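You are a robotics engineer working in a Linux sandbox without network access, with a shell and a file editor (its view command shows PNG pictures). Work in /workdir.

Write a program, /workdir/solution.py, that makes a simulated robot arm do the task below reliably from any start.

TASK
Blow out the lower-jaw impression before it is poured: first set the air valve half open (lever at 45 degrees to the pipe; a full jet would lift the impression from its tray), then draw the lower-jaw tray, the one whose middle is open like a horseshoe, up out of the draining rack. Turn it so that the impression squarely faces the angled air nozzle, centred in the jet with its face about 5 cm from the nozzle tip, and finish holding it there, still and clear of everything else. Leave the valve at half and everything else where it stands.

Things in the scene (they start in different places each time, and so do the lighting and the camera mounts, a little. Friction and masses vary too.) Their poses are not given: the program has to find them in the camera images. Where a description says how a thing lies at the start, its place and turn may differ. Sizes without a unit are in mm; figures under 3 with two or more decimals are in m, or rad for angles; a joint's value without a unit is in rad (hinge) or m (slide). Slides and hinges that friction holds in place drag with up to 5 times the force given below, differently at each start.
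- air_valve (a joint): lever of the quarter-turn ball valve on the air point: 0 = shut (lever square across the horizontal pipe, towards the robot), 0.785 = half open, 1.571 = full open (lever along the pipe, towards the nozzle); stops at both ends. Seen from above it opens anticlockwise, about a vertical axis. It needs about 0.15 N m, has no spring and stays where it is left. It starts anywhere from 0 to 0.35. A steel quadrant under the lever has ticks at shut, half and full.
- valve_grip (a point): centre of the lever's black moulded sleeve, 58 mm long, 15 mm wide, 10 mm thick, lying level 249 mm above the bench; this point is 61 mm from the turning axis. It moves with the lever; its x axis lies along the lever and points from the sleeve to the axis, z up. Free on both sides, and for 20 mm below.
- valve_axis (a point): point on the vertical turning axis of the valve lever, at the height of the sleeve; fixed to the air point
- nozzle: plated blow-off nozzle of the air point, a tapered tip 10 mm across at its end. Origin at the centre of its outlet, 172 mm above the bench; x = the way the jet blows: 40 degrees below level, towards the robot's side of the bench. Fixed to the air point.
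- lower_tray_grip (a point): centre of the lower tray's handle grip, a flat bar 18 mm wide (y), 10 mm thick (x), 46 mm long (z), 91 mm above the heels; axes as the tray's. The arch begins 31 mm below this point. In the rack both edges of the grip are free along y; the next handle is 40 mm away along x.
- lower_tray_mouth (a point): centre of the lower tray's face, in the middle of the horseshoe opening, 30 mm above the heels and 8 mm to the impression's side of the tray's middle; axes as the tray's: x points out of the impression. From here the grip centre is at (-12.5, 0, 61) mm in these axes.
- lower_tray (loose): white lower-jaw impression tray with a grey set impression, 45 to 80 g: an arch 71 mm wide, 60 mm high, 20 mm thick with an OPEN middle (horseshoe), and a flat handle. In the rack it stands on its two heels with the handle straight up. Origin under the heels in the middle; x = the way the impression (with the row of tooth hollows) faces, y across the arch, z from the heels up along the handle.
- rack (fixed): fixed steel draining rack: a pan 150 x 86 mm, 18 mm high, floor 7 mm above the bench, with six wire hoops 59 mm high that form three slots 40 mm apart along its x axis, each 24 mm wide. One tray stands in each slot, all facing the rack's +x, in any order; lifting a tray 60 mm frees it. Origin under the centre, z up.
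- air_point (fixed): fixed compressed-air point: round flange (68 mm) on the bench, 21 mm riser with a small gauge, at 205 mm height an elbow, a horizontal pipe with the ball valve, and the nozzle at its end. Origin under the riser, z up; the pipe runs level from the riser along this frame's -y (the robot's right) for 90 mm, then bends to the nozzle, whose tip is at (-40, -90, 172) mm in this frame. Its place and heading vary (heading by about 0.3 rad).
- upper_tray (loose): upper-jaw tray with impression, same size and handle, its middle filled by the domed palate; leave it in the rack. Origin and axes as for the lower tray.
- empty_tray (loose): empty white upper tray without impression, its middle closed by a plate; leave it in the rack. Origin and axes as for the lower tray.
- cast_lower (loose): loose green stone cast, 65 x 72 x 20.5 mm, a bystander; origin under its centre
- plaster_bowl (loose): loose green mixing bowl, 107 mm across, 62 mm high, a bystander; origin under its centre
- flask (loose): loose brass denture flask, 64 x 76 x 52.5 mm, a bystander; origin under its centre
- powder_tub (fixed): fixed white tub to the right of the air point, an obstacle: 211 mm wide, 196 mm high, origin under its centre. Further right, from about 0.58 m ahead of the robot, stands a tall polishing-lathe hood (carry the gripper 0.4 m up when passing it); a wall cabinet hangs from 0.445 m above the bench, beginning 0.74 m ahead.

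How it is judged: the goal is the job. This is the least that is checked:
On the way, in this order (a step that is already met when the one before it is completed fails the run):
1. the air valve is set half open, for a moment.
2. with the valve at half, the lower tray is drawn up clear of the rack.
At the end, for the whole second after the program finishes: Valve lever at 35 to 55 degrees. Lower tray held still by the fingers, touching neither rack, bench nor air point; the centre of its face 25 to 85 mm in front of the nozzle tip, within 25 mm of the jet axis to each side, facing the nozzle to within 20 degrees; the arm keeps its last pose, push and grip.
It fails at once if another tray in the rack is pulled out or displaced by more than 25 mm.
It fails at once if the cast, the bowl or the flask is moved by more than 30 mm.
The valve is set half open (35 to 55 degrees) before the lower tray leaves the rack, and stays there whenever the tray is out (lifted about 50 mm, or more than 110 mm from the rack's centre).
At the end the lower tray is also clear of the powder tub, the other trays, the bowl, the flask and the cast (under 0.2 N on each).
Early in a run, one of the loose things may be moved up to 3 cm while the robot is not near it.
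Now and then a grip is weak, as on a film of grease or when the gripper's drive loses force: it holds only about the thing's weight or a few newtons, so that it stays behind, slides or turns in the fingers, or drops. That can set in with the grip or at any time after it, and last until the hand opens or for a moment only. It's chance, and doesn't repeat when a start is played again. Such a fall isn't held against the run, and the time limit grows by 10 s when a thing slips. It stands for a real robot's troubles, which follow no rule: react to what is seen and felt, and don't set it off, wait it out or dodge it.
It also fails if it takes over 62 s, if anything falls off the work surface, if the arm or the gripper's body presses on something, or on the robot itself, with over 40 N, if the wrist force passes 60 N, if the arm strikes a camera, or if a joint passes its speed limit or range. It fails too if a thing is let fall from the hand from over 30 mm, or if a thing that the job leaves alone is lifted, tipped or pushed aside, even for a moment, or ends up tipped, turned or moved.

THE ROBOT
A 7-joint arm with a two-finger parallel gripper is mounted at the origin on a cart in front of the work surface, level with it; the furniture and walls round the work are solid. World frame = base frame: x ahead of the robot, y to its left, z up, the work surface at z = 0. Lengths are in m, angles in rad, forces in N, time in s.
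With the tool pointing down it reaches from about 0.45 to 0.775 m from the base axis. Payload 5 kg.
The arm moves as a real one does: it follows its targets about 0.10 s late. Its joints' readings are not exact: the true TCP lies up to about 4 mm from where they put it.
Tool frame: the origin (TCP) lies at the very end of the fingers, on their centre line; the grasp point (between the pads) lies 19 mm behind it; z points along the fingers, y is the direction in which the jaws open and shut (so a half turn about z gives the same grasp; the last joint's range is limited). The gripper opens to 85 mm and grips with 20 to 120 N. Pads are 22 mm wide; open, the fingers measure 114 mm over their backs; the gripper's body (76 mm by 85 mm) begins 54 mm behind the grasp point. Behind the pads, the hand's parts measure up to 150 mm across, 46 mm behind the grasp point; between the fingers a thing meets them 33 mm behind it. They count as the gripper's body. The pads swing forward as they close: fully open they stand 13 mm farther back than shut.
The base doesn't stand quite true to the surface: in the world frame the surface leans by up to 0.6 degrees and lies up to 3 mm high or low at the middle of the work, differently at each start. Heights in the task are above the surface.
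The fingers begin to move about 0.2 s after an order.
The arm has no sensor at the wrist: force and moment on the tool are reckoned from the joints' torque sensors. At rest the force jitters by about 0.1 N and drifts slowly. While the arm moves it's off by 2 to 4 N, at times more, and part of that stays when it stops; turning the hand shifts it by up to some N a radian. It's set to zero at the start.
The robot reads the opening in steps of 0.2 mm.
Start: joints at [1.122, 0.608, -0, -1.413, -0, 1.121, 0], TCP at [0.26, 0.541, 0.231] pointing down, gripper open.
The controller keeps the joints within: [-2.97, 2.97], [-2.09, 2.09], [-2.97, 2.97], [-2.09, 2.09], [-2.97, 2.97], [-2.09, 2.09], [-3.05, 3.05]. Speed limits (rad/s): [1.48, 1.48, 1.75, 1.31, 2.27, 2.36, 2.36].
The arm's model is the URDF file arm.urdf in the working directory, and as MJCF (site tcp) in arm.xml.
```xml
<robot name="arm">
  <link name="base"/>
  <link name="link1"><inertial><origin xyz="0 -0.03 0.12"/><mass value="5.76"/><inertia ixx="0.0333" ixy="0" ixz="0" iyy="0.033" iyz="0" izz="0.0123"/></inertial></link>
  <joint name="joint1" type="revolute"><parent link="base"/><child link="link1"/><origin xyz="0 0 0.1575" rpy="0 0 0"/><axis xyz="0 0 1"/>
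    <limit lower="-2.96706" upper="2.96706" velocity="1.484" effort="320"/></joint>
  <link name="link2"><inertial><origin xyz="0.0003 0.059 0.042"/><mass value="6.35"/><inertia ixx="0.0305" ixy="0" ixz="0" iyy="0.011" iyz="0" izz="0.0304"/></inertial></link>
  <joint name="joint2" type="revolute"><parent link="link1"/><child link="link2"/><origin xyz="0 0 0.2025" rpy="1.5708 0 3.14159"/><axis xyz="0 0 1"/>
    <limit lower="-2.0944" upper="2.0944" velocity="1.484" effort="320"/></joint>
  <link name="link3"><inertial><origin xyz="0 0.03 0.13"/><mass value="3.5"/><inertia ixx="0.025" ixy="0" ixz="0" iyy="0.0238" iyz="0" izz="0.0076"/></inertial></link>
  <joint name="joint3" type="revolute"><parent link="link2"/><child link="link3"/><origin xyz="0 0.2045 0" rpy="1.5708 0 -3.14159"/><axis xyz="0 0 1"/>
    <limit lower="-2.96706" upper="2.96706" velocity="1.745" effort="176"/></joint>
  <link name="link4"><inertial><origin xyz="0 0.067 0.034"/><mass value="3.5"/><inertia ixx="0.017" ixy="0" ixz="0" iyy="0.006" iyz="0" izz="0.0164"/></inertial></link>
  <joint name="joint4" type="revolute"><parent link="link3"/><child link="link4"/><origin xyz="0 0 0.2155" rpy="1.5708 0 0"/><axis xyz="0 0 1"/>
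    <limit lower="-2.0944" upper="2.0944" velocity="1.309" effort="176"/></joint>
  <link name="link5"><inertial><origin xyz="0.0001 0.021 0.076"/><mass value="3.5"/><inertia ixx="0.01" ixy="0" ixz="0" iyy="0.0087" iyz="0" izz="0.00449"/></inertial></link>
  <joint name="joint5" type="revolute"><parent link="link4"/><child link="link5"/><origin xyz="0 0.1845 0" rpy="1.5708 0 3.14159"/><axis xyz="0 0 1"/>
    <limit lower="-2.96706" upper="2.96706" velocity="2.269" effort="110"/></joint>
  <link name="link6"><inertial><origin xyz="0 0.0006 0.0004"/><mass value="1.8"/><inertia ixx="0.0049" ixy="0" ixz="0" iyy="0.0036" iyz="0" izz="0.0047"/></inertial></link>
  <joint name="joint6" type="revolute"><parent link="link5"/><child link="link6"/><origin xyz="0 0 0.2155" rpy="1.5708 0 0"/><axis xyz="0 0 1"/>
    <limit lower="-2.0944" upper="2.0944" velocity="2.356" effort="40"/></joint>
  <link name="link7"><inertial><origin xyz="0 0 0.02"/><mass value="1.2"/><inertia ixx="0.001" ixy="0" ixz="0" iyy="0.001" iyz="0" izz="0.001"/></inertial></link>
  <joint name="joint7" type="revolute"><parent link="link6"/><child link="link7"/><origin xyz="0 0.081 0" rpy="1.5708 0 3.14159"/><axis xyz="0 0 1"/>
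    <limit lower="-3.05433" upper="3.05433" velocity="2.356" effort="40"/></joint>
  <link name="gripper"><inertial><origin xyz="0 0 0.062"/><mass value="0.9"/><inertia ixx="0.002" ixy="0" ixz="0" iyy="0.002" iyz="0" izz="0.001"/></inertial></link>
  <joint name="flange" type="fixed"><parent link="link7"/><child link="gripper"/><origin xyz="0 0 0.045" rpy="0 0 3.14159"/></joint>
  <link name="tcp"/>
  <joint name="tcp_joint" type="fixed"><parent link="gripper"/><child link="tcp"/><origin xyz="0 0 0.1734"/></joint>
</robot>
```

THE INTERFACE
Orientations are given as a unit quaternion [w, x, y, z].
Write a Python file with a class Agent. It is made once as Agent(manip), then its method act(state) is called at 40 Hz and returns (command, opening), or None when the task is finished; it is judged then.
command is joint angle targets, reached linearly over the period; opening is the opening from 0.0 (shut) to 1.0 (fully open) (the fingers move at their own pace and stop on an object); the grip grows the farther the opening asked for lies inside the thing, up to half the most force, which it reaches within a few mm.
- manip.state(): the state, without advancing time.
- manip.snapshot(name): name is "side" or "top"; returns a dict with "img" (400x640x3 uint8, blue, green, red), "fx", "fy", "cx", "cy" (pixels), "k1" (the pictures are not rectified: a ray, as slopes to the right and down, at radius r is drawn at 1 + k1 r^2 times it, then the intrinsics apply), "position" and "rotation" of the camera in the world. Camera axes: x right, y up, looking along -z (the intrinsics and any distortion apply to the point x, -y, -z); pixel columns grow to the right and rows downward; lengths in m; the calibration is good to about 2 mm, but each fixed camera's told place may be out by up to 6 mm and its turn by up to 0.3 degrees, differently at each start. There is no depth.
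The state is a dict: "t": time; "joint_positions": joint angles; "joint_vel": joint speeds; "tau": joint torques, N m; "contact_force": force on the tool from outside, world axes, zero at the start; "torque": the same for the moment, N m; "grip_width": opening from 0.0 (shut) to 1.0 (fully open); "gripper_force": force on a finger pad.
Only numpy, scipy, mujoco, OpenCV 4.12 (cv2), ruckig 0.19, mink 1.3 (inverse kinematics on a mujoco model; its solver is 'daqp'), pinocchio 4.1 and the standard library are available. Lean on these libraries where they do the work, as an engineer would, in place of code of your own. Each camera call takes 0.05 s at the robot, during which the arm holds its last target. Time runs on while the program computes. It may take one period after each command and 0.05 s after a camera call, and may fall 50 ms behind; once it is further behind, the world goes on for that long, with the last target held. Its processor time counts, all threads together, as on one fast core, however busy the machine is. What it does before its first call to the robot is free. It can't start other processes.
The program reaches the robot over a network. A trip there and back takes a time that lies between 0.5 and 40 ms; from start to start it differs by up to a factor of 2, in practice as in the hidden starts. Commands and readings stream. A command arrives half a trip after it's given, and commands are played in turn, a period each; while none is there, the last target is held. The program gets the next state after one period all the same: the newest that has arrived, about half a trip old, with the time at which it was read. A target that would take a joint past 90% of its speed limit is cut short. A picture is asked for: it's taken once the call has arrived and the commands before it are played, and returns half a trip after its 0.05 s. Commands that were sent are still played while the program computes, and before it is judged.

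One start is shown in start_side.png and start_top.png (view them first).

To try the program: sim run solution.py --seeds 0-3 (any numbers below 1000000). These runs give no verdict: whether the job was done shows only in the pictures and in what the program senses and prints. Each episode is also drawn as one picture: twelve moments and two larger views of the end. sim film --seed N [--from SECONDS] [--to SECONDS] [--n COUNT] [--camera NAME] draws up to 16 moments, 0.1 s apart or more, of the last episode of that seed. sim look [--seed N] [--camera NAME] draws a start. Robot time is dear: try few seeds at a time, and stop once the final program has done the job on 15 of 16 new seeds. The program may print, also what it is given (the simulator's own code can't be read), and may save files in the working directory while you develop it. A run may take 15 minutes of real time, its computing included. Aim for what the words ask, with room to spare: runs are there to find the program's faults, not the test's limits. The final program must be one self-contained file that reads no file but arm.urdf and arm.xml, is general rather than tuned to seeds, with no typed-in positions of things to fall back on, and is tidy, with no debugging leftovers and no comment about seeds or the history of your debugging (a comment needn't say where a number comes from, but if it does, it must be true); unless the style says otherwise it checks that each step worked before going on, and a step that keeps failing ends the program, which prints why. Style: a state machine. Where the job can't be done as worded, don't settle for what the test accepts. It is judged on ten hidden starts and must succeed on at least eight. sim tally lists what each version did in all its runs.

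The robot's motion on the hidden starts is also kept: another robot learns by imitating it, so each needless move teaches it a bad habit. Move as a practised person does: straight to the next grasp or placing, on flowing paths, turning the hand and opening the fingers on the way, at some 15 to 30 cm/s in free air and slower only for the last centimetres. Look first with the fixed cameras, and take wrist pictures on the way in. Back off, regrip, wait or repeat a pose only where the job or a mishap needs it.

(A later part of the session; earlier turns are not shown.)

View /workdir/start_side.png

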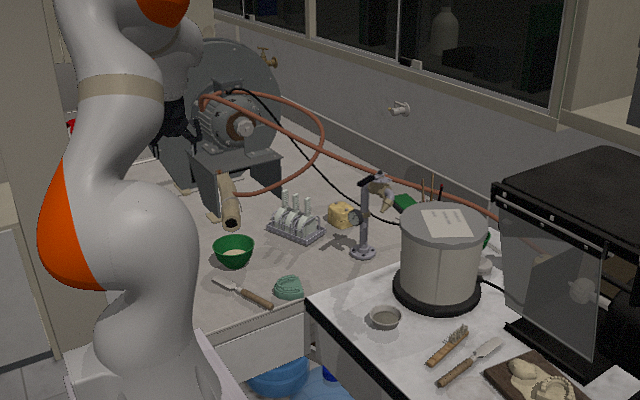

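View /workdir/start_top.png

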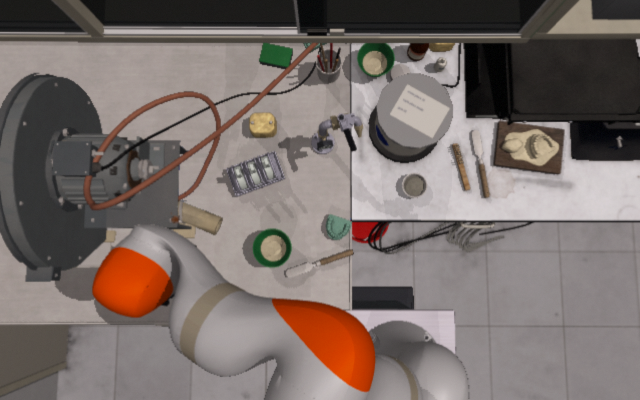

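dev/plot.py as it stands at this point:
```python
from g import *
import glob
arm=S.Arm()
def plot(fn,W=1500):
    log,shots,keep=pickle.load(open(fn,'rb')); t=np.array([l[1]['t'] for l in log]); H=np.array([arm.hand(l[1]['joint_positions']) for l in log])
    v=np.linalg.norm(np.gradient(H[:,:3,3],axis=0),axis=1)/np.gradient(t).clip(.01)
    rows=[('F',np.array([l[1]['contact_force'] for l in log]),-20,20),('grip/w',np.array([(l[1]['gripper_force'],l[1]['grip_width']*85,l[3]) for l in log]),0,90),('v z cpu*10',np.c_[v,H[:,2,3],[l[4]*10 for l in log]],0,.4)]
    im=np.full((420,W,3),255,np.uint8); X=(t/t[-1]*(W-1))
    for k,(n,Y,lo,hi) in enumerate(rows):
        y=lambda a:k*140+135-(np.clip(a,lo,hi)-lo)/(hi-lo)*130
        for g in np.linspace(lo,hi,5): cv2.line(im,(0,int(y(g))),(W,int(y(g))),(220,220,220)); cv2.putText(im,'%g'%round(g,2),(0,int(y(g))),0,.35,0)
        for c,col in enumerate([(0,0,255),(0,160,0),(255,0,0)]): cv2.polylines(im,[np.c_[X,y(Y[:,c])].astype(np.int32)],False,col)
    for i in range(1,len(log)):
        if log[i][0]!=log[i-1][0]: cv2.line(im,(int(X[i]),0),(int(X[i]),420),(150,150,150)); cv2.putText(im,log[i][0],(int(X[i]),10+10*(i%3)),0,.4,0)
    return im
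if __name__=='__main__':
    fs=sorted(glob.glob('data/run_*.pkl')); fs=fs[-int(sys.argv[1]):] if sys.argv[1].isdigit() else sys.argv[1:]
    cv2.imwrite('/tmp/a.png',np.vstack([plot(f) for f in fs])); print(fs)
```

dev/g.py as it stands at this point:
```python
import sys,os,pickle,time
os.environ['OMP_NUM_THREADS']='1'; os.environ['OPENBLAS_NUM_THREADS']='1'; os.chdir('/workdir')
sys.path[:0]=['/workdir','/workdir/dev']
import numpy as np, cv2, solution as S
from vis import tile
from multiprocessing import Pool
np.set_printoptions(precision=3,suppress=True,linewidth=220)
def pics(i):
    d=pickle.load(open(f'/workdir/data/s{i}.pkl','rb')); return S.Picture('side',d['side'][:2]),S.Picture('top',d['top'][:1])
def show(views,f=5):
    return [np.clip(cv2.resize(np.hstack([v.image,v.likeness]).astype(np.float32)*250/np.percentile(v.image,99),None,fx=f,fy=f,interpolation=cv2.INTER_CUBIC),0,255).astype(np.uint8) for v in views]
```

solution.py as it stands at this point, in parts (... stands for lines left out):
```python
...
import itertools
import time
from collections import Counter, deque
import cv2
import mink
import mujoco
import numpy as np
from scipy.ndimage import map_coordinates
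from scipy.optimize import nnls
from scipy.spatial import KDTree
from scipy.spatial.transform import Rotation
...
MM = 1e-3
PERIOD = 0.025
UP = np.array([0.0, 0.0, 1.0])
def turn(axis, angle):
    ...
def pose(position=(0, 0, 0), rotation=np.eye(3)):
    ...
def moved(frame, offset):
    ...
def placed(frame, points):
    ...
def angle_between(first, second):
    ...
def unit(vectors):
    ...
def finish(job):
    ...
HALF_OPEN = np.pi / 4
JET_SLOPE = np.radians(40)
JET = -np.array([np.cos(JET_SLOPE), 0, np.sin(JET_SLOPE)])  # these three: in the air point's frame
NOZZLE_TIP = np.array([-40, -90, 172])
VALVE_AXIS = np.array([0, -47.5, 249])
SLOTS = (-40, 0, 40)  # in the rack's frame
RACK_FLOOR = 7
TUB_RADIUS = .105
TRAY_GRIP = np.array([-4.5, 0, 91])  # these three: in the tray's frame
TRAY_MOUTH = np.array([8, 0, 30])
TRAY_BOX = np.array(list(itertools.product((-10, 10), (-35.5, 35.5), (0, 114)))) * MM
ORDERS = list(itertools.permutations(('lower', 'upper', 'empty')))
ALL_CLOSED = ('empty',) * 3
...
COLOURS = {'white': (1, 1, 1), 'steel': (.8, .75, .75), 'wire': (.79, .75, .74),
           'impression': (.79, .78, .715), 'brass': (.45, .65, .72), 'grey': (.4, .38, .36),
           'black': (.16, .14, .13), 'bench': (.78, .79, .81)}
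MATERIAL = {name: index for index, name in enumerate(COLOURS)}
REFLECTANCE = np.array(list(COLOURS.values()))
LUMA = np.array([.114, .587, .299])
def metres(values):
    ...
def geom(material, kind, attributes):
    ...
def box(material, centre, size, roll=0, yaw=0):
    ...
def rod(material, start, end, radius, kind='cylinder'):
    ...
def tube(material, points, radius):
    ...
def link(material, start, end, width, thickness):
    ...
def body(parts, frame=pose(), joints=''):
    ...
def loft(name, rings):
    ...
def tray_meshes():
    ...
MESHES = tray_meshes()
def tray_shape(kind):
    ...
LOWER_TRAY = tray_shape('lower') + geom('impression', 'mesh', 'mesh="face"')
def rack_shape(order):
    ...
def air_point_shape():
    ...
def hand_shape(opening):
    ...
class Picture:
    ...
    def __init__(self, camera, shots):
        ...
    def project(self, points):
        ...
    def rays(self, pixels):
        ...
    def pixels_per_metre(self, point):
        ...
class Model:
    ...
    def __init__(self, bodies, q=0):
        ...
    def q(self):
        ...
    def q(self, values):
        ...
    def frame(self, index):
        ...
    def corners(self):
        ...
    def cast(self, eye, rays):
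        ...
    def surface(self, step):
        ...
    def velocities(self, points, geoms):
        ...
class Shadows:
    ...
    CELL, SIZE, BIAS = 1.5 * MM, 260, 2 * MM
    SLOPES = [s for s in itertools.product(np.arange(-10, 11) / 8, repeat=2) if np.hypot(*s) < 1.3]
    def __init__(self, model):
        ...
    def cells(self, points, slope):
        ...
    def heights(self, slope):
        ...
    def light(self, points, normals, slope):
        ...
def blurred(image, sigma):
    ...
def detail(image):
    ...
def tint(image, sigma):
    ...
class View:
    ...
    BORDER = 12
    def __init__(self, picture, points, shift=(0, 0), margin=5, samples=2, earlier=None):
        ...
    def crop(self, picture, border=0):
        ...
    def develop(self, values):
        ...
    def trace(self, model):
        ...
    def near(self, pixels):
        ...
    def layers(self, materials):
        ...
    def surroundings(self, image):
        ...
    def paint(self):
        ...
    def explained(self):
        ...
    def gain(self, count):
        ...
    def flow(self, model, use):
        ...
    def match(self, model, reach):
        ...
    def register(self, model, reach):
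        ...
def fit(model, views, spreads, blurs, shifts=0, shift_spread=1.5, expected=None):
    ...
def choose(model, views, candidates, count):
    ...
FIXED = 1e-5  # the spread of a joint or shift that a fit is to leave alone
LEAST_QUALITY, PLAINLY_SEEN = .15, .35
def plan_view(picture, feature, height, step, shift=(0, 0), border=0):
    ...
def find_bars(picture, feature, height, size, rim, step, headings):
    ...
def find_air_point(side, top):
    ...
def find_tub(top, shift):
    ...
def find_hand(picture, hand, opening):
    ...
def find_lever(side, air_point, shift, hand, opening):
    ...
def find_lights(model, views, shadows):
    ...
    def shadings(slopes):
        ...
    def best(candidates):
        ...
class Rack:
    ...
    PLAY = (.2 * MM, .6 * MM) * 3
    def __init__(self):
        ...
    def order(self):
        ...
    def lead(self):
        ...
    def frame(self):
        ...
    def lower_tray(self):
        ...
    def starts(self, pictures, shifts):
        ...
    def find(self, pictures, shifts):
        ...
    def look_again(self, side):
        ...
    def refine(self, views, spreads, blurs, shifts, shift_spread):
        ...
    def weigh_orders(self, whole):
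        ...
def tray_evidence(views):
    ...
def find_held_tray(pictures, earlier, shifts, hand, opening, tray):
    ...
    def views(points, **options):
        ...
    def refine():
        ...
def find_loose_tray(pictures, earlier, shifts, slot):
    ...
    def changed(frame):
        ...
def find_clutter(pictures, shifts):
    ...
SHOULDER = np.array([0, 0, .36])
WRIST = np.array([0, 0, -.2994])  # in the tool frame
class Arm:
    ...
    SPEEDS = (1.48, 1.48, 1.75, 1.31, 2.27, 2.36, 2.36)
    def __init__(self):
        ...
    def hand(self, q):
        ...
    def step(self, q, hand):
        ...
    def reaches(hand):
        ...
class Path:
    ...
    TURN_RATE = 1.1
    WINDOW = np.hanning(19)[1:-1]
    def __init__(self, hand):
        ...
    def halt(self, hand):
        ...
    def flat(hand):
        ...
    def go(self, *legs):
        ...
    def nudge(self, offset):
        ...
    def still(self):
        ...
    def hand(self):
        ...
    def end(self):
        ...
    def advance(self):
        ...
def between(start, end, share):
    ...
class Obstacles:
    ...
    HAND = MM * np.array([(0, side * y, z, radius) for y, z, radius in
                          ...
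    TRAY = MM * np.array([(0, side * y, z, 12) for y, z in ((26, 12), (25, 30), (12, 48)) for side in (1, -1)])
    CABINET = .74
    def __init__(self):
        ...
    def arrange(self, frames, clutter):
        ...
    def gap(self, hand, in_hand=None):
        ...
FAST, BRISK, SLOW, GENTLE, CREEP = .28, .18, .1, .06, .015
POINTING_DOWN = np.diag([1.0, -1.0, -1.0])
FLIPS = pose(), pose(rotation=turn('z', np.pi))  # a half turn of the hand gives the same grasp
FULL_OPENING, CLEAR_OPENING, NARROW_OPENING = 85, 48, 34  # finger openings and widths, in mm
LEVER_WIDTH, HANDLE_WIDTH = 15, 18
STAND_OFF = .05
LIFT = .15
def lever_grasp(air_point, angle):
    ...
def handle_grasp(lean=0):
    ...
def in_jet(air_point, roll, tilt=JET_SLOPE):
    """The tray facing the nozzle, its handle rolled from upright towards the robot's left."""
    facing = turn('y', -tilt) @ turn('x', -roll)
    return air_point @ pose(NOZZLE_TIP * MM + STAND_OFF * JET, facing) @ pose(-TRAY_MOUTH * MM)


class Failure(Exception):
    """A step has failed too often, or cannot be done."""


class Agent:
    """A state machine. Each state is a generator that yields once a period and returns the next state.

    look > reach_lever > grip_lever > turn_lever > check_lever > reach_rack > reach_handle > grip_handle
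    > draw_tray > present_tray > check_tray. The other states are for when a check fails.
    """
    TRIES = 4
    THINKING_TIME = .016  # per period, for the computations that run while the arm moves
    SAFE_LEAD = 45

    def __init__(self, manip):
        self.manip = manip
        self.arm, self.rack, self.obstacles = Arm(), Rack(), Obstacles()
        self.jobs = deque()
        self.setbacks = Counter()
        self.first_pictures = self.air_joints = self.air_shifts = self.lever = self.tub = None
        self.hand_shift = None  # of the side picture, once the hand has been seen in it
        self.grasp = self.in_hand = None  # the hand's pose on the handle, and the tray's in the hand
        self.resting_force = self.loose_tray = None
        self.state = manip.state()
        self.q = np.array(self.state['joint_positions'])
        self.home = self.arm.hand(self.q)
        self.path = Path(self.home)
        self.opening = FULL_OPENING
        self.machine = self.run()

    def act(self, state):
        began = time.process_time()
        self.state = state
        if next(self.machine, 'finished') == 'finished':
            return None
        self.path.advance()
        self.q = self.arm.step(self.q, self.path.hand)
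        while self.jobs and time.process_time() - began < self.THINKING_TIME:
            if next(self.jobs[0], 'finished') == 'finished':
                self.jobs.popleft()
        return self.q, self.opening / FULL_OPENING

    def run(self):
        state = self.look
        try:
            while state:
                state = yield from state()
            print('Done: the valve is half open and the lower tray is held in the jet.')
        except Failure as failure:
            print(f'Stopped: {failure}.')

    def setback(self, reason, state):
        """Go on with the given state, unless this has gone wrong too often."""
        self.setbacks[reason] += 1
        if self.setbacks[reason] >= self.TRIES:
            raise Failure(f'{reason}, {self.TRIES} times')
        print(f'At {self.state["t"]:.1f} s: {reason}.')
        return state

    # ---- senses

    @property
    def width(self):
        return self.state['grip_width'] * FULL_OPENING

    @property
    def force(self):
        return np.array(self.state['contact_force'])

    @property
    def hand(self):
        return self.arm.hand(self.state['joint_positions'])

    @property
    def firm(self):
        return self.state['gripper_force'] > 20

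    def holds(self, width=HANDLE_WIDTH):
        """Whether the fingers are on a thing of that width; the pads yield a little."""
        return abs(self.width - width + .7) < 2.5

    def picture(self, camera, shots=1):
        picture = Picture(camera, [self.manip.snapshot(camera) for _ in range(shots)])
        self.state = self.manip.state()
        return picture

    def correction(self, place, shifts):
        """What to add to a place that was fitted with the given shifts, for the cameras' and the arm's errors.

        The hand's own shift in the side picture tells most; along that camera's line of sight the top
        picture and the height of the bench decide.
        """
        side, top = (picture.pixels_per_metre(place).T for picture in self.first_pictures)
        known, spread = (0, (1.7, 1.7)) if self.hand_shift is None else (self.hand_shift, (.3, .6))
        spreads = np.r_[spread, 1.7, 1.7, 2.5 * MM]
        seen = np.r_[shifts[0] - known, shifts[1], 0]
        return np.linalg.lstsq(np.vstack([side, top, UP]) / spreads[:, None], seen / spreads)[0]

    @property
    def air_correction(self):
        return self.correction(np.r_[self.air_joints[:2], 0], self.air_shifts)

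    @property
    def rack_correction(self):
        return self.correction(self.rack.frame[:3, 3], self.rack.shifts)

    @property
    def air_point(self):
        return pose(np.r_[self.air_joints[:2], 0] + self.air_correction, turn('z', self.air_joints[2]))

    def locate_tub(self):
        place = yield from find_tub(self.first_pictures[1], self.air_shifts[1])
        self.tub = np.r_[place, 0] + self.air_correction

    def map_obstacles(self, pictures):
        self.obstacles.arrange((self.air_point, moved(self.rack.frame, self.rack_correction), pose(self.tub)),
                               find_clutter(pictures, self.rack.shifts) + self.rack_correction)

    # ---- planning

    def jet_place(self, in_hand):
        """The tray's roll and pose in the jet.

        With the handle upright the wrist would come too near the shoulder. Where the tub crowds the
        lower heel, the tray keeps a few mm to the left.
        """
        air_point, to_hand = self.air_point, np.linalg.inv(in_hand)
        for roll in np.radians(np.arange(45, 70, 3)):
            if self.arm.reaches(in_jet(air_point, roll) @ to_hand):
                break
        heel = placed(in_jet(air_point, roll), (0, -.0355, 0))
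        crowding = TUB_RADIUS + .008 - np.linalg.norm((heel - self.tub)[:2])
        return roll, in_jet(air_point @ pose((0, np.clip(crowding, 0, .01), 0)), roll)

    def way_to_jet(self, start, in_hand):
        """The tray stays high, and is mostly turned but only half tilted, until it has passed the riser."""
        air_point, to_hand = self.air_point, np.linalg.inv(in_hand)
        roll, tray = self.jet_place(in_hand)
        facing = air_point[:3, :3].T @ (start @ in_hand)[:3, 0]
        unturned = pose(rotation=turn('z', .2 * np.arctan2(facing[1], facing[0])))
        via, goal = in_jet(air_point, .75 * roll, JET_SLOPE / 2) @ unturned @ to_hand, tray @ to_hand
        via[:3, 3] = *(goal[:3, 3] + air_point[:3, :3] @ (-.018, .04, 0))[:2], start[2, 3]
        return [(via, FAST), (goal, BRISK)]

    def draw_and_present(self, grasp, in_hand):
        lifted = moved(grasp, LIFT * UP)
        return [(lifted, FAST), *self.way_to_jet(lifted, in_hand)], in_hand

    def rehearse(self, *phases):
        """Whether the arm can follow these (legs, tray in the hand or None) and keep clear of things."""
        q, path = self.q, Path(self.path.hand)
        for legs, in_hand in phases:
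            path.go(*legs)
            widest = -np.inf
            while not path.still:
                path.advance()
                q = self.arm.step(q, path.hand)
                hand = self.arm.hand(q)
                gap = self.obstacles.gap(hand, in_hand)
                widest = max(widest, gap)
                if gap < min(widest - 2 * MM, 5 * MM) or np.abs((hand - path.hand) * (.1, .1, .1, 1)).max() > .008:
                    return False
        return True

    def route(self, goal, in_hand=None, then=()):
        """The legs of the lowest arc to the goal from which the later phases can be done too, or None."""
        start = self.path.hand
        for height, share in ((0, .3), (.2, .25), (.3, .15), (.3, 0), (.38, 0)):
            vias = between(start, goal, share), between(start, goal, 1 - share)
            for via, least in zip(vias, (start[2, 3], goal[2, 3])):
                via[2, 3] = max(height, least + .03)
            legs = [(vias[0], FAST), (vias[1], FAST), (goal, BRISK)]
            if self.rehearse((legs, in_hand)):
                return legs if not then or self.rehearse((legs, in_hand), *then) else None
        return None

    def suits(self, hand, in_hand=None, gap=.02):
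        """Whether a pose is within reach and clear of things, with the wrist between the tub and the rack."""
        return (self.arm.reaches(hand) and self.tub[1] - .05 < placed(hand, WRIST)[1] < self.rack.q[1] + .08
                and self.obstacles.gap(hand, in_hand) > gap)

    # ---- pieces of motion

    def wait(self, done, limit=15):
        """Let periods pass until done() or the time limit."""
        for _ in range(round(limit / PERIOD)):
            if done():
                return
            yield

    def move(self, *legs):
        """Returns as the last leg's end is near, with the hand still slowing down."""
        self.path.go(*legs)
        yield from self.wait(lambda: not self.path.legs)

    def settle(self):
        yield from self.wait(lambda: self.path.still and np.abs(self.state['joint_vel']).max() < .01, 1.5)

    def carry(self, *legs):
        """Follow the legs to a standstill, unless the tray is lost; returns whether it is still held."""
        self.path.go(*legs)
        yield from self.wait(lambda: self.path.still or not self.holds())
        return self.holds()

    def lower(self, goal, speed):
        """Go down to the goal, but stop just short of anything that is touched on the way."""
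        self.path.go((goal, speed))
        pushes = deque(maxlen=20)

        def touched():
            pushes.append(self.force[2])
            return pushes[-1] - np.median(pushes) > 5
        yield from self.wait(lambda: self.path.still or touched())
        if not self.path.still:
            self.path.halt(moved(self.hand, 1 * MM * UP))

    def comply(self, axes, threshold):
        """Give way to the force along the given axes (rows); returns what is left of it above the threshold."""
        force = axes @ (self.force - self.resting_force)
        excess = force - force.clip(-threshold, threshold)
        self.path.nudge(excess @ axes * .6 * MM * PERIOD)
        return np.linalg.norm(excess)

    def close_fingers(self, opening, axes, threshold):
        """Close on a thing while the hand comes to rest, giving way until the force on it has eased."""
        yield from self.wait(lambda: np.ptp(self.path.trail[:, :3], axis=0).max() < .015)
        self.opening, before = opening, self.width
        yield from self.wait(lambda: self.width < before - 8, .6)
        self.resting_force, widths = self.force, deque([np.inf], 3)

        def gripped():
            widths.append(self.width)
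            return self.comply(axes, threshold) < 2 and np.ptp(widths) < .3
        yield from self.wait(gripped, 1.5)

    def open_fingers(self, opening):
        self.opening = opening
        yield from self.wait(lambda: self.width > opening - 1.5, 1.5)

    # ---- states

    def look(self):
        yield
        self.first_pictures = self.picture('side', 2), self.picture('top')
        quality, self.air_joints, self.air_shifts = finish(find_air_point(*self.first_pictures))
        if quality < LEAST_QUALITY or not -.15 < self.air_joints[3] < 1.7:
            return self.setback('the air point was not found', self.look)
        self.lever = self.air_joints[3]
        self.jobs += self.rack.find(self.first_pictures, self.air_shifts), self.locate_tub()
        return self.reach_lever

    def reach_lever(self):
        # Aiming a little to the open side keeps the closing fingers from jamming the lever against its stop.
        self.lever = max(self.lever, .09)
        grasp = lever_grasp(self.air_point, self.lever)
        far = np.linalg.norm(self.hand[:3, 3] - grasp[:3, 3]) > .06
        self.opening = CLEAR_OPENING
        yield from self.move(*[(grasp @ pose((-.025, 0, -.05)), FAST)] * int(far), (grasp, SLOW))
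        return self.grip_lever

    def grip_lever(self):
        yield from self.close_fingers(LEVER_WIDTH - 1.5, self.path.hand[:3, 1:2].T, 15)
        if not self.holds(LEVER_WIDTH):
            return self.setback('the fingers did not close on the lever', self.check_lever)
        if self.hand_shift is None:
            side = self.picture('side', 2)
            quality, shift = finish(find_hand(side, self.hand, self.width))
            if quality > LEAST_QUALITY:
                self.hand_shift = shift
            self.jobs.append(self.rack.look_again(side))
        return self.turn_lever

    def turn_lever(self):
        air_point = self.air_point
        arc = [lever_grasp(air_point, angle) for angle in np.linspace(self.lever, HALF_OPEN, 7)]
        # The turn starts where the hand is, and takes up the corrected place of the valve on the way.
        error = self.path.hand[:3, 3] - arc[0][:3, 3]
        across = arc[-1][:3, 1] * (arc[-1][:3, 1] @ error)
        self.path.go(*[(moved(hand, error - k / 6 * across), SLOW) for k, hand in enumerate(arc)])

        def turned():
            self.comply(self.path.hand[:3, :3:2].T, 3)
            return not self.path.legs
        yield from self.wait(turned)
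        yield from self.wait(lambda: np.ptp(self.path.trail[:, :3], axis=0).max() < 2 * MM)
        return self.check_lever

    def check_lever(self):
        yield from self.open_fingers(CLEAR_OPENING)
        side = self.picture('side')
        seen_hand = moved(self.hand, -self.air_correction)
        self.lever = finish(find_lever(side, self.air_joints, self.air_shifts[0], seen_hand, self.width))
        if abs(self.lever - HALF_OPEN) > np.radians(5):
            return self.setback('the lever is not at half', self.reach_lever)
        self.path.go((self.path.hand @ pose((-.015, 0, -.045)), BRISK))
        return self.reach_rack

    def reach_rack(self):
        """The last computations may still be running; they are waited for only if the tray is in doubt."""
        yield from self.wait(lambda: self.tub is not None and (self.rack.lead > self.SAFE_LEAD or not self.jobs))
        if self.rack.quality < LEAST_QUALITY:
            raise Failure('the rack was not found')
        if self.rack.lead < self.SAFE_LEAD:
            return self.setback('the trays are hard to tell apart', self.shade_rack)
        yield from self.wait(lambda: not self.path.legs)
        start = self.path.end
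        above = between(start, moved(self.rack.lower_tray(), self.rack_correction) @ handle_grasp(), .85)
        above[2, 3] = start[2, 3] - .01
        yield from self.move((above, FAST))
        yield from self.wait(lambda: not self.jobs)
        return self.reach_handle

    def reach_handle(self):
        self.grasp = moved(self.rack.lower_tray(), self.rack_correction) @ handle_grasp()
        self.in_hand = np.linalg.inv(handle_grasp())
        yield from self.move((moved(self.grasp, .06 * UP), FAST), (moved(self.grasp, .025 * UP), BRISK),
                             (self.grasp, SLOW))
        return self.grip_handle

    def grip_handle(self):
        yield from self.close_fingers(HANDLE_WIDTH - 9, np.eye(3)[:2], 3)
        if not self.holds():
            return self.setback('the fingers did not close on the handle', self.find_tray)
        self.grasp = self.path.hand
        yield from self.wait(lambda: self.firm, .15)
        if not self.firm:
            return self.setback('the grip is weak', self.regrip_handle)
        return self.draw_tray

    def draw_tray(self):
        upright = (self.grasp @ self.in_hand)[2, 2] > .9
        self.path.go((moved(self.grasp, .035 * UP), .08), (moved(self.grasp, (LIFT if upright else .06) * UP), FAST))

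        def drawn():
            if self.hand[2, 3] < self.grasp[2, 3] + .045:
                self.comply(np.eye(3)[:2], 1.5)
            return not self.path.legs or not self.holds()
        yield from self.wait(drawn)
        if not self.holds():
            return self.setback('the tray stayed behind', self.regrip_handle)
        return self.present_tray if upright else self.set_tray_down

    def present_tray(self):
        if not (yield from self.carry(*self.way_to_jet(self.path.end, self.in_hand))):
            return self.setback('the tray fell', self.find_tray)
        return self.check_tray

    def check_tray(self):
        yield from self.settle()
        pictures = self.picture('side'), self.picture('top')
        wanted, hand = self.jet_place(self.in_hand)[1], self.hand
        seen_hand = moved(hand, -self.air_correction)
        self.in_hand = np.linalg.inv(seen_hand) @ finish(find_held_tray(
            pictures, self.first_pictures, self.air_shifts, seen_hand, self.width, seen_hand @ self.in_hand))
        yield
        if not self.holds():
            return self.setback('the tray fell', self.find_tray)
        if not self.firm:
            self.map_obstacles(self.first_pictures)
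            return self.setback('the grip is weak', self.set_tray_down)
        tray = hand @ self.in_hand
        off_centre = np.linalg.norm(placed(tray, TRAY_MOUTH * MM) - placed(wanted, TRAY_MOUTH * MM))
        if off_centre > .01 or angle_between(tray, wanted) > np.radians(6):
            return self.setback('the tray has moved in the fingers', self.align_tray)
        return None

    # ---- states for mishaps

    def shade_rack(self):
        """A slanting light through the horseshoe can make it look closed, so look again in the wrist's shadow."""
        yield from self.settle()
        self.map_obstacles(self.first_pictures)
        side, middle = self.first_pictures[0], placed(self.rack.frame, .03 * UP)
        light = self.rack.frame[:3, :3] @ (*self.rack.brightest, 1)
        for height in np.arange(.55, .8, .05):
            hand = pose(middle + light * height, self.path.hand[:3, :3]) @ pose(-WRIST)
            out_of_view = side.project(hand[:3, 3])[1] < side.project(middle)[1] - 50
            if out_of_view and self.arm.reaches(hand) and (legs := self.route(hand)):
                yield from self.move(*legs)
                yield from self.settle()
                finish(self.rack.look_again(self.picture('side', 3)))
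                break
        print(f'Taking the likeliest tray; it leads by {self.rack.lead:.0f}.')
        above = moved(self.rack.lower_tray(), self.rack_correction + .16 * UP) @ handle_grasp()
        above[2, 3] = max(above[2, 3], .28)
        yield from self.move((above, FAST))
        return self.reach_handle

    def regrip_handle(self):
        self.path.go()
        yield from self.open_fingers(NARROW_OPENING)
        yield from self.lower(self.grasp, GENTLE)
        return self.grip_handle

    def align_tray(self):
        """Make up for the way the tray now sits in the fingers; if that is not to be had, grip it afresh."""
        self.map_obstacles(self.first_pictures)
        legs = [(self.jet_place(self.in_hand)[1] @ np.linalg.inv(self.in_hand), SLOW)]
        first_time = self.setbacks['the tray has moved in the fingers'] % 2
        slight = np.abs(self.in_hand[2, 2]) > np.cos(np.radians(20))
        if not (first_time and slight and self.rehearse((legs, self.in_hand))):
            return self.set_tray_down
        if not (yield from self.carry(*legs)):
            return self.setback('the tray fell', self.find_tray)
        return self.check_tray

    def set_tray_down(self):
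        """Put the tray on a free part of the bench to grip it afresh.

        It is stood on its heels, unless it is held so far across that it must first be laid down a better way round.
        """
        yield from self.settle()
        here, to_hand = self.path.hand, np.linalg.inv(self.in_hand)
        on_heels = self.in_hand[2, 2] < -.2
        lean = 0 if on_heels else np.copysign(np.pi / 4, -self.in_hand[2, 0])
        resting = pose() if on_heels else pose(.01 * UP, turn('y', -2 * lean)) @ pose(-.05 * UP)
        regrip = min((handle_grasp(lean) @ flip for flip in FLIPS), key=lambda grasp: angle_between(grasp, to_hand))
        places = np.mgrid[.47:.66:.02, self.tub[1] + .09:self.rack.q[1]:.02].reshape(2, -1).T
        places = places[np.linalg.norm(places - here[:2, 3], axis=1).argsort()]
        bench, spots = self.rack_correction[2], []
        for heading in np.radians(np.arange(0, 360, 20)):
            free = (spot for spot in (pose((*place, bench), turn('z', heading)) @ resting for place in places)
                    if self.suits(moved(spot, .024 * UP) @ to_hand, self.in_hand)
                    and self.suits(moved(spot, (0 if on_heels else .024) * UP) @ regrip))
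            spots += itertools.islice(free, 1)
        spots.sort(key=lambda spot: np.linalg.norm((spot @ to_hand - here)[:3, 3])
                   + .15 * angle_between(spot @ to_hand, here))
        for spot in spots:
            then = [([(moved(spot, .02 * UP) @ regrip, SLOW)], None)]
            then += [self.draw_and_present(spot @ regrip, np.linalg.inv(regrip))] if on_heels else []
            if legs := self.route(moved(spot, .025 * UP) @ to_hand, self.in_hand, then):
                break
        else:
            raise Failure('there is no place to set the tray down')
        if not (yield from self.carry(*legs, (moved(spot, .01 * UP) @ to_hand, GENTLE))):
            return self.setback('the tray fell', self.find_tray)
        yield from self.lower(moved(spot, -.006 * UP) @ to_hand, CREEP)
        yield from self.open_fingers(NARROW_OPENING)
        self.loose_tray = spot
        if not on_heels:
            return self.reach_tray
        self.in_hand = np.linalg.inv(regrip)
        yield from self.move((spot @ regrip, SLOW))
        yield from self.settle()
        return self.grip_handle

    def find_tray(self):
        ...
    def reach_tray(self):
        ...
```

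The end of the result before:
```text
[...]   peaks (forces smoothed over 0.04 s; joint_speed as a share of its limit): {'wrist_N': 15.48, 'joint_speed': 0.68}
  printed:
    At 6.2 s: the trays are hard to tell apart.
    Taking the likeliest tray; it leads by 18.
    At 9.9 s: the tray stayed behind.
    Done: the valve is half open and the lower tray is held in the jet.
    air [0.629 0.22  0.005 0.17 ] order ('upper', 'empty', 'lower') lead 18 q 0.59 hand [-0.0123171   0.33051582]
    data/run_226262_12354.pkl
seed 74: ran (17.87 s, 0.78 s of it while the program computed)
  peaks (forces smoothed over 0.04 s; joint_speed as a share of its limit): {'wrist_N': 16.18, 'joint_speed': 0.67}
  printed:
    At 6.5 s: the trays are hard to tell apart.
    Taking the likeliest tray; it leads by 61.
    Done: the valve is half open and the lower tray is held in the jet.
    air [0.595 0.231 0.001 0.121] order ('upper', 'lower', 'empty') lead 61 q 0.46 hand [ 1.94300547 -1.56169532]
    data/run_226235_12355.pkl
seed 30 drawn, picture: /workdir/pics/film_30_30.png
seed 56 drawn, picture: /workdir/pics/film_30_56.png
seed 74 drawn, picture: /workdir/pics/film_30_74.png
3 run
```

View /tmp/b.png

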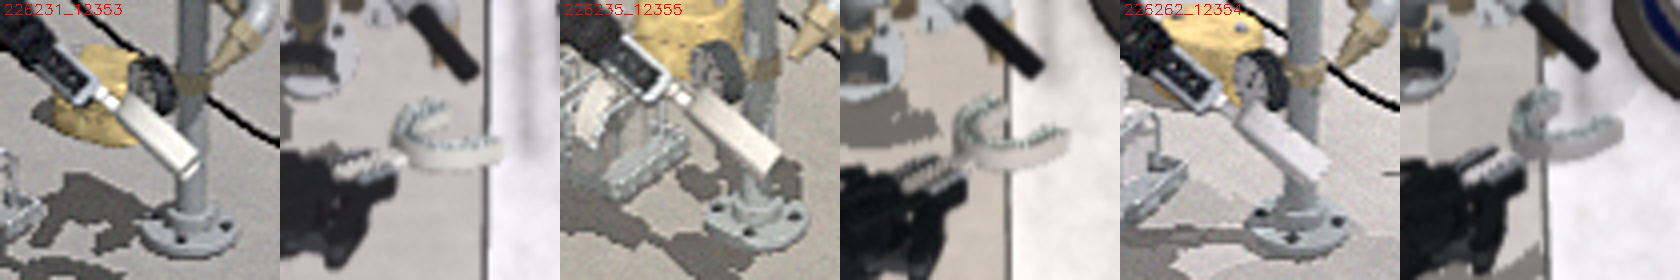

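```bash
cd /workdir && export OMP_NUM_THREADS=1 && sim tally | tail -3; python dev/plot.py 3; cat > dev/v21.py <<'E'
from g import *
import glob
L=[]
for fn in sorted(glob.glob('data/run_*.pkl'))[-3:]:
    log,shots,keep=pickle.load(open(fn,'rb')); print([(m[0],(m[3]-m[3].max()).round()) for m in keep['marks'] if m[0] in('shade_rack','reach_handle')])
    for n in('look','shade_rack'):
        P=S.Picture('side',[x[3] for x in shots if x[:2]==(n,'side')]); c=P.project(np.array([*keep['rack']['q'][:2],.05])).astype(int); im=P.image[c[1]-40:c[1]+40,c[0]-50:c[0]+50]
        L.append(np.clip(cv2.resize(im*250/np.percentile(im,99.5),None,fx=5,fy=5,interpolation=cv2.INTER_CUBIC),0,255).astype(np.uint8))
cv2.imwrite('/tmp/b.png',tile(L[::2]+L[1::2],3))
E
python dev/v21.py
```

View /tmp/a.png

View /tmp/b.png

```text
version 4, dev/drops.py: 4 runs, on seeds 30,74,90,159; peak wrist force 25 N, highest fall 629 mm, largest shift of a thing to be left alone 3 mm
version 5, dev/logged.py: 3 runs, on seeds 30,56,74; peak wrist force 20 N, highest fall 0 mm, largest shift of a thing to be left alone 0 mm
The program as it stands hasn't run.
['data/run_226231_12353.pkl', 'data/run_226235_12355.pkl', 'data/run_226262_12354.pkl']
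[('shade_rack', array([-398., -421., -206., -266.,    0.,  -34.])), ('reach_handle', array([-581., -627., -326., -451.,    0.,  -76.]))]
[('shade_rack', array([ -78., -122.,    0.,  -36., -177., -174.])), ('reach_handle', array([-119., -190.,    0.,  -61., -244., -238.]))]
[('shade_rack', array([-450., -345.,  -18.,    0., -198., -286.])), ('reach_handle', array([-450., -345.,  -18.,    0., -198., -286.]))]
Traceback (most recent call last):
  File "/workdir/dev/v21.py", line 7, in <module>
    P=S.Picture('side',[x[3] for x in shots if x[:2]==(n,'side')]); c=P.project(np.array([*keep['rack']['q'][:2],.05])).astype(int); im=P.image[c[1]-40:c[1]+40,c[0]-50:c[0]+50]
  File "/workdir/solution.py", line 226, in __init__
    shot = shots[0]
           ~~~~~^^^
IndexError: list index out of range
```

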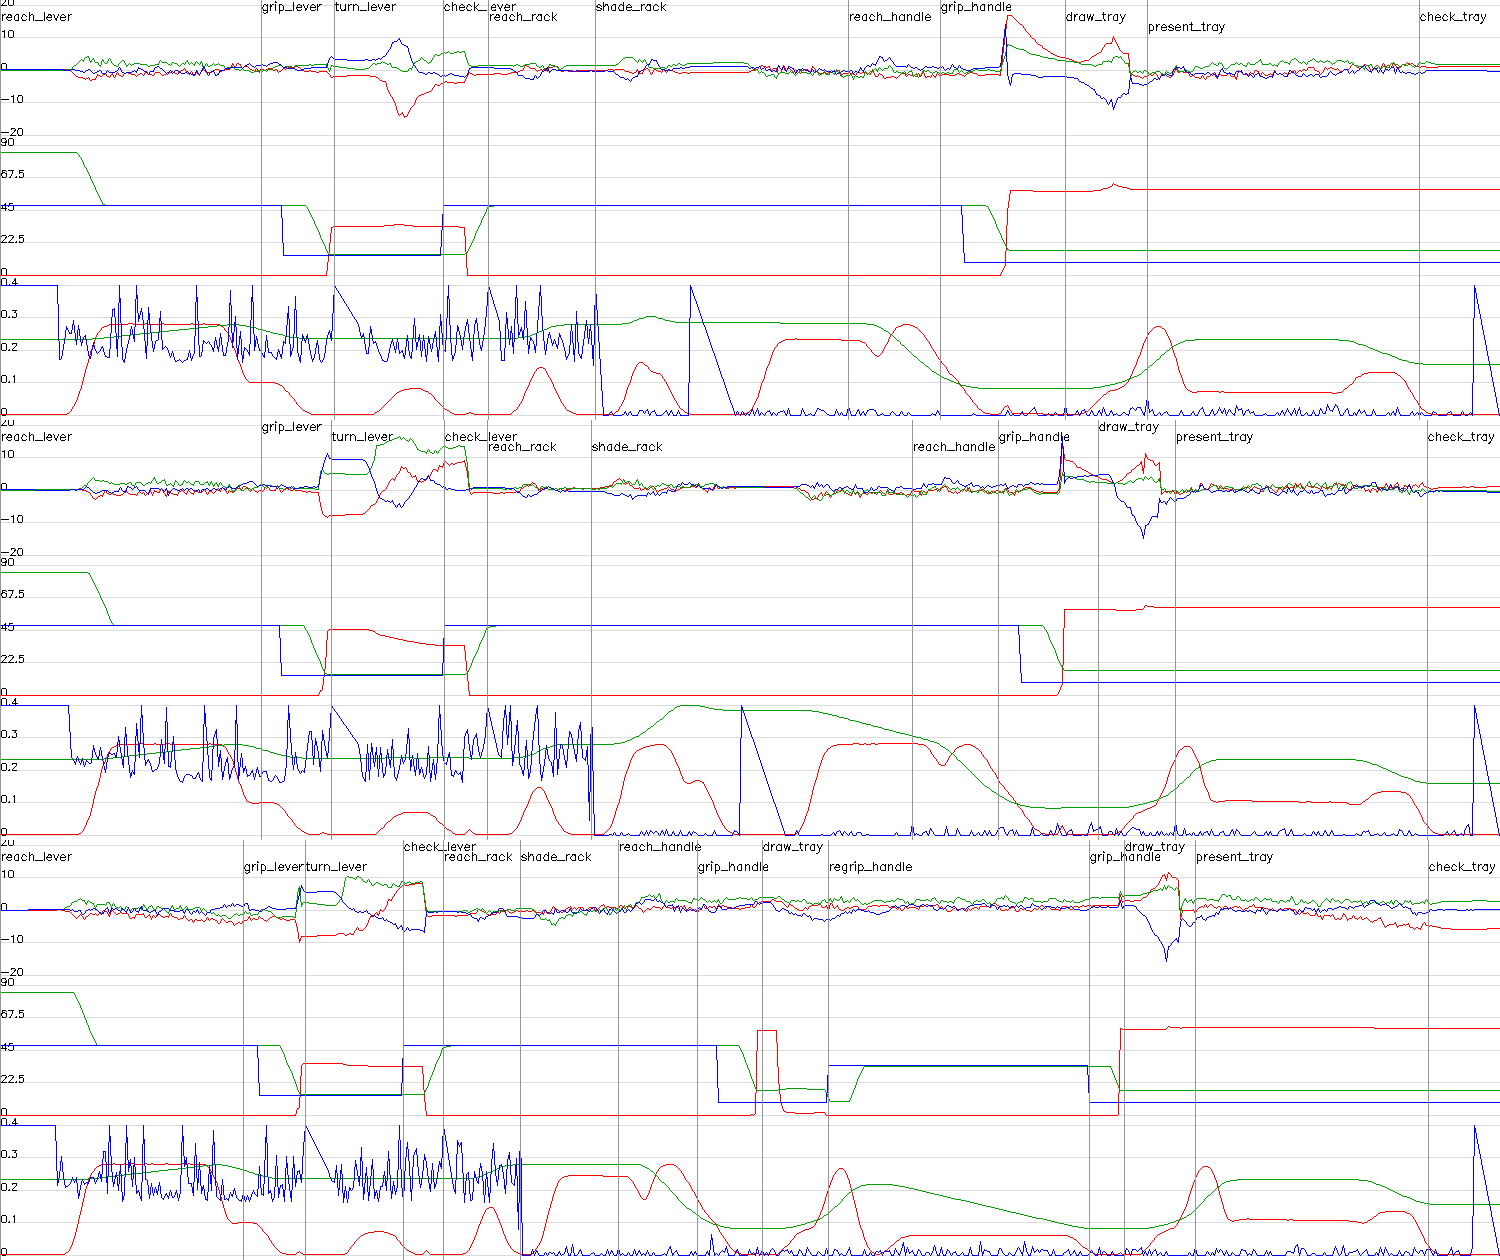

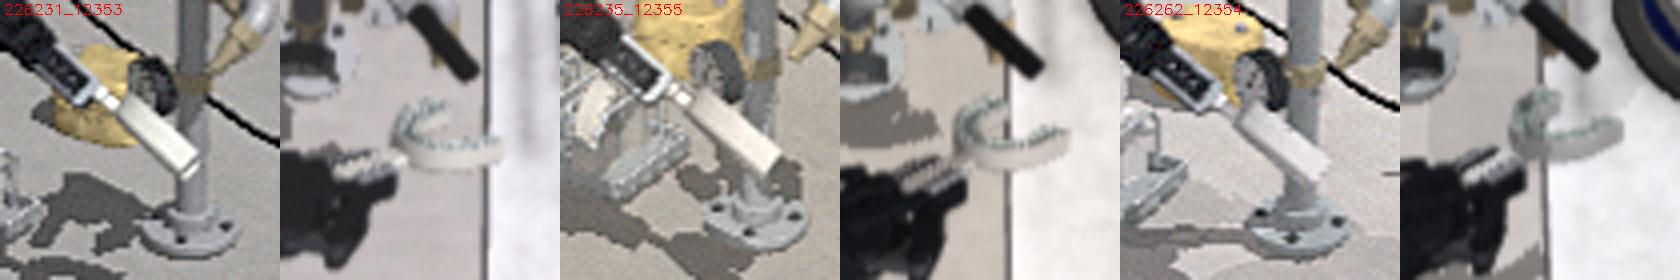

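```bash
cd /workdir && export OMP_NUM_THREADS=1 && python - <<'E'
s=open('solution.py').read()
def rep(a,b,new):
    global s
    i=s.index(a); j=s.index(b,i) if b else len(s); s=s[:i]+new+s[j:]
def sub(a,b):
    global s
    assert s.count(a)==1,a; s=s.replace(a,b)
rep("    def carry(self, *legs):","    def lower(self","")
rep("        self.grasp = self.path.hand\n","    # ---- states for mishaps",'''        self.grasp = self.path.hand
        yield from self.wait(lambda: self.firm, .15)
        return self.draw_tray

    def draw_tray(self):
        upright = (self.grasp @ self.in_hand)[2, 2] > .9
        self.path.go((moved(self.grasp, .035 * UP), .08), (moved(self.grasp, (LIFT if upright else .06) * UP), FAST))
        while self.path.legs:
            low = self.path.hand[2, 3] < self.grasp[2, 3] + .045
            if not self.holds():
                return self.setback('the tray stayed behind', self.regrip_handle)
            if low and not self.firm:
                self.path.halt(self.path.hand)
                return self.setback('the grip is weak', self.regrip_handle)
            if low:
                self.comply(np.eye(3)[:2], 1.5)
            yield
        return self.present_tray if upright else self.set_tray_down

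    def present_tray(self):
        self.path.go(*self.way_to_jet(self.path.end, self.in_hand))
        yield from self.wait(lambda: self.path.still or not self.firm)
        return self.check_tray

    def check_tray(self):
        self.path.go()
        yield from self.settle()
        if self.holds():
            pictures = self.picture('side'), self.picture('top')
            seen_hand = moved(self.hand, -self.air_correction)
            self.in_hand = np.linalg.inv(seen_hand) @ finish(find_held_tray(
                pictures, self.first_pictures, self.air_shifts, seen_hand, self.width, seen_hand @ self.in_hand))
            yield
        if not self.holds():
            return self.setback('the tray fell', self.find_tray)
        if not self.firm:
            return self.setback('the grip is weak', self.set_tray_down)
        tray, mouth = self.hand @ self.in_hand, TRAY_MOUTH * MM
        if (np.linalg.norm(placed(tray, mouth) - placed(self.target, mouth)) > .01
                or angle_between(tray, self.target) > np.radians(6)):
            return self.setback('the tray is not square in the jet', self.align_tray)
        return None

''')
sub("        self.path.go(*self.way_to_jet(self.path.end, self.in_hand))\n","        self.target = self.jet_place(self.in_hand)[1]\n        self.path.go(*self.way_to_jet(self.path.end, self.in_hand))\n")
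rep("    def regrip_handle(self):","    def set_tray_down(self):",'''    def regrip_handle(self):
        """The tray is still where it was gripped, or only just above."""
        if self.holds():
            yield from self.lower(self.grasp, GENTLE)
        else:
            self.path.go((moved(self.grasp, .05 * UP), FAST))
        yield from self.open_fingers(NARROW_OPENING)
        yield from self.wait(lambda: not self.path.legs)
        yield from self.lower(self.grasp, GENTLE)
        return self.grip_handle

    def align_tray(self):
        """Make up for the way the tray now sits in the fingers; if it sits badly or keeps moving, grip it afresh."""
        self.target = self.jet_place(self.in_hand)[1]
        sits_well = -self.in_hand[2, 2] > np.cos(np.radians(20))
        self.aligned = not self.aligned
        if not (self.aligned and sits_well and (legs := self.route(self.target @ np.linalg.inv(self.in_hand), self.in_hand))):
            return self.set_tray_down
        self.path.go(*legs)
        yield from self.wait(lambda: self.path.still or not self.firm)
        return self.check_tray

''')
sub("""        self.aligned = not self.aligned
        if not (self.aligned and sits_well and (legs := self.route(self.target @ np.linalg.inv(self.in_hand), self.in_hand))):
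            return self.set_tray_down
""","""        legs = sits_well and not self.aligned and self.route(self.target @ np.linalg.inv(self.in_hand), self.in_hand)
        if not legs:
            return self.set_tray_down
        self.aligned = True
""")
sub("        self.grasp = self.path.hand\n        yield from self.wait(lambda: self.firm","        self.grasp, self.aligned = self.path.hand, False\n        yield from self.wait(lambda: self.firm")
sub("        self.resting_force = self.loose_tray = None\n","        self.loose_tray = self.target = None  # the tray's pose on the bench, and the one wanted in the jet\n        self.aligned = False  # whether the present grip has been made up for once already\n        self.resting_force = None\n")
sub("""        if not (yield from self.carry(*legs, (moved(spot, .01 * UP) @ to_hand, GENTLE))):
            return""","""        self.path.go(*legs, (moved(spot, .01 * UP) @ to_hand, GENTLE))
        yield from self.wait(lambda: self.path.still or not self.holds())
        if not self.holds():
            return""")
rep("        for height, share in ((0, .3)","            if self.rehearse((legs, in_hand)):",'''        for height, share in ((None, 0), (0, .3), (.2, .25), (.3, .15), (.3, 0), (.38, 0)):
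            legs = [(goal, BRISK)]
            if height is not None:
                vias = between(start, goal, share), between(start, goal, 1 - share)
                for via, end in zip(vias, (start, goal)):
                    via[2, 3] = max(height, end[2, 3] + .03)
                legs[:0] = [(via, FAST) for via in vias]
''')
# the obstacle map is made once, in the background
rep("    def locate_tub(self):","    def map_obstacles",'''    def survey(self):
        place = yield from find_tub(self.first_pictures[1], self.air_shifts[1])
        self.tub = np.r_[place, 0] + self.air_correction
        self.map_obstacles(self.first_pictures)

''')
s=s.replace("        yield from self.settle()\n        self.map_obstacles(self.first_pictures)\n","        yield from self.settle()\n")
sub("        self.jobs += self.rack.find(self.first_pictures, self.air_shifts), self.locate_tub()\n","        self.jobs += self.rack.find(self.first_pictures, self.air_shifts), self.survey()\n")
open('solution.py','w').write(s)
E
cat > dev/v22.py <<'E'
from g import *
import glob
arm=S.Arm(); ob=S.Obstacles()
for fn in sorted(glob.glob('data/run_*.pkl')):
    log,shots,keep=pickle.load(open(fn,'rb')); pic=lambda n,c:S.Picture(c,[x[3] for x in shots if x[:2]==(n,c)][:2])
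    if not any(x[0]=='check_tray' for x in shots) or fn[9:12]=='224': continue
    a=S.Agent.__new__(S.Agent); a.__dict__.update(keep); a.first_pictures=pic('look','side'),pic('look','top'); a.rack=S.Rack.__new__(S.Rack); a.rack.__dict__.update(keep['rack'])
    st=[x for x in shots if x[0]=='grip_lever'][-1][2]; a.hand_shift=S.finish(S.find_hand(pic('grip_lever','side'),arm.hand(st['joint_positions']),st['grip_width']*85))[1]
    st=[x for x in shots if x[0]=='check_tray'][0][2]; h=arm.hand(st['joint_positions']); P=pic('check_tray','side'),pic('check_tray','top')
    sh=[S.finish(S.find_hand(p,h,17.1))[1] for p in P]
    tr=S.finish(S.find_held_tray(P,a.first_pictures,sh,h,17.1,h@np.linalg.inv(S.handle_grasp())))
    ih=np.linalg.inv(h)@tr; hs=[l[5] for l in log if l[0]=='draw_tray']; z0=hs[0][2,3]; g=[x for x in hs if x[2,3]<z0+.045][-1].copy(); g[2,3]=z0
    true=S.placed(g@ih,S.TRAY_GRIP*1e-3); seen=S.placed(a.rack.lower_tray(),S.TRAY_GRIP*1e-3); c=a.rack_correction
    los=S.unit((seen-a.first_pictures[0].position)*(1,1,0)); B=np.array([los,np.cross(S.UP,los),S.UP])*1e3
    print(fn[9:15],'true-seen (sight,left,up)',(B@(true-seen)).round(1),'correction',(B@c).round(1),'error',(B@(true-seen-c)).round(1),(a.rack.shifts[0]-a.hand_shift).round(1),a.rack.shifts[1].round(1),'top hand',sh[1].round(1))
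a.obstacles=ob; a.tub=np.zeros(3); t=time.process_time(); a.map_obstacles(a.first_pictures); print(time.process_time()-t)
E
python dev/v22.py
```

```text
223578 true-seen (sight,left,up) [-0.2 -1.7 -1.1] correction [-0.1  0.4 -2. ] error [-0.2 -2.1  0.8] [-0.1  1. ] [-2.1  0.8] top hand [-4.3  1. ]
223581 true-seen (sight,left,up) [ 3.2  4.8 -0.7] correction [-0.4  0.8 -0.4] error [ 3.6  4.  -0.3] [-0.3  0.3] [-0.1 -0.5] top hand [0.2 0.5]
223714 true-seen (sight,left,up) [ 5.  -6.2 -4.2] correction [-1.5 -7.9 -0.9] error [ 6.4  1.7 -3.3] [2.9 0.7] [-0.3  0.4] top hand [-0.5  4.5]
223721 true-seen (sight,left,up) [5.  2.8 0.3] correction [0.2 1.5 1. ] error [ 4.8  1.3 -0.7] [-0.5 -0.6] [0.  1.7] top hand [1.8 2.8]
223722 true-seen (sight,left,up) [ 6.7 -4.1 -0.7] correction [-1.2 -5.4 -0.6] error [ 7.9  1.3 -0.1] [2.  0.4] [-0.2  0.5] top hand [-0.4  3.6]
223727 true-seen (sight,left,up) [4.5 1.4 0.7] correction [ 0.6 -2.7 -0.5] error [3.9 4.1 1.2] [1.  0.1] [ 0.2 -1.6] top hand [ 0.7 -0.4]
226231 true-seen (sight,left,up) [ 6.4 -4.2 -1.3] correction [-1.1 -5.4 -0.5] error [ 7.5  1.2 -0.8] [2.  0.3] [-0.2  0.5] top hand [-0.5  3.7]
226235 true-seen (sight,left,up) [5.4 3.2 0.6] correction [0.  1.6 1. ] error [ 5.4  1.6 -0.4] [-0.5 -0.5] [0.  1.7] top hand [1.7 2.9]
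226262 true-seen (sight,left,up) [ 3.3  3.8 -0.7] correction [-0.4  0.9 -0.4] error [ 3.7  2.9 -0.3] [-0.3  0.3] [-0.1 -0.5] top hand [0.3 0.5]
0.18913228999999987
```

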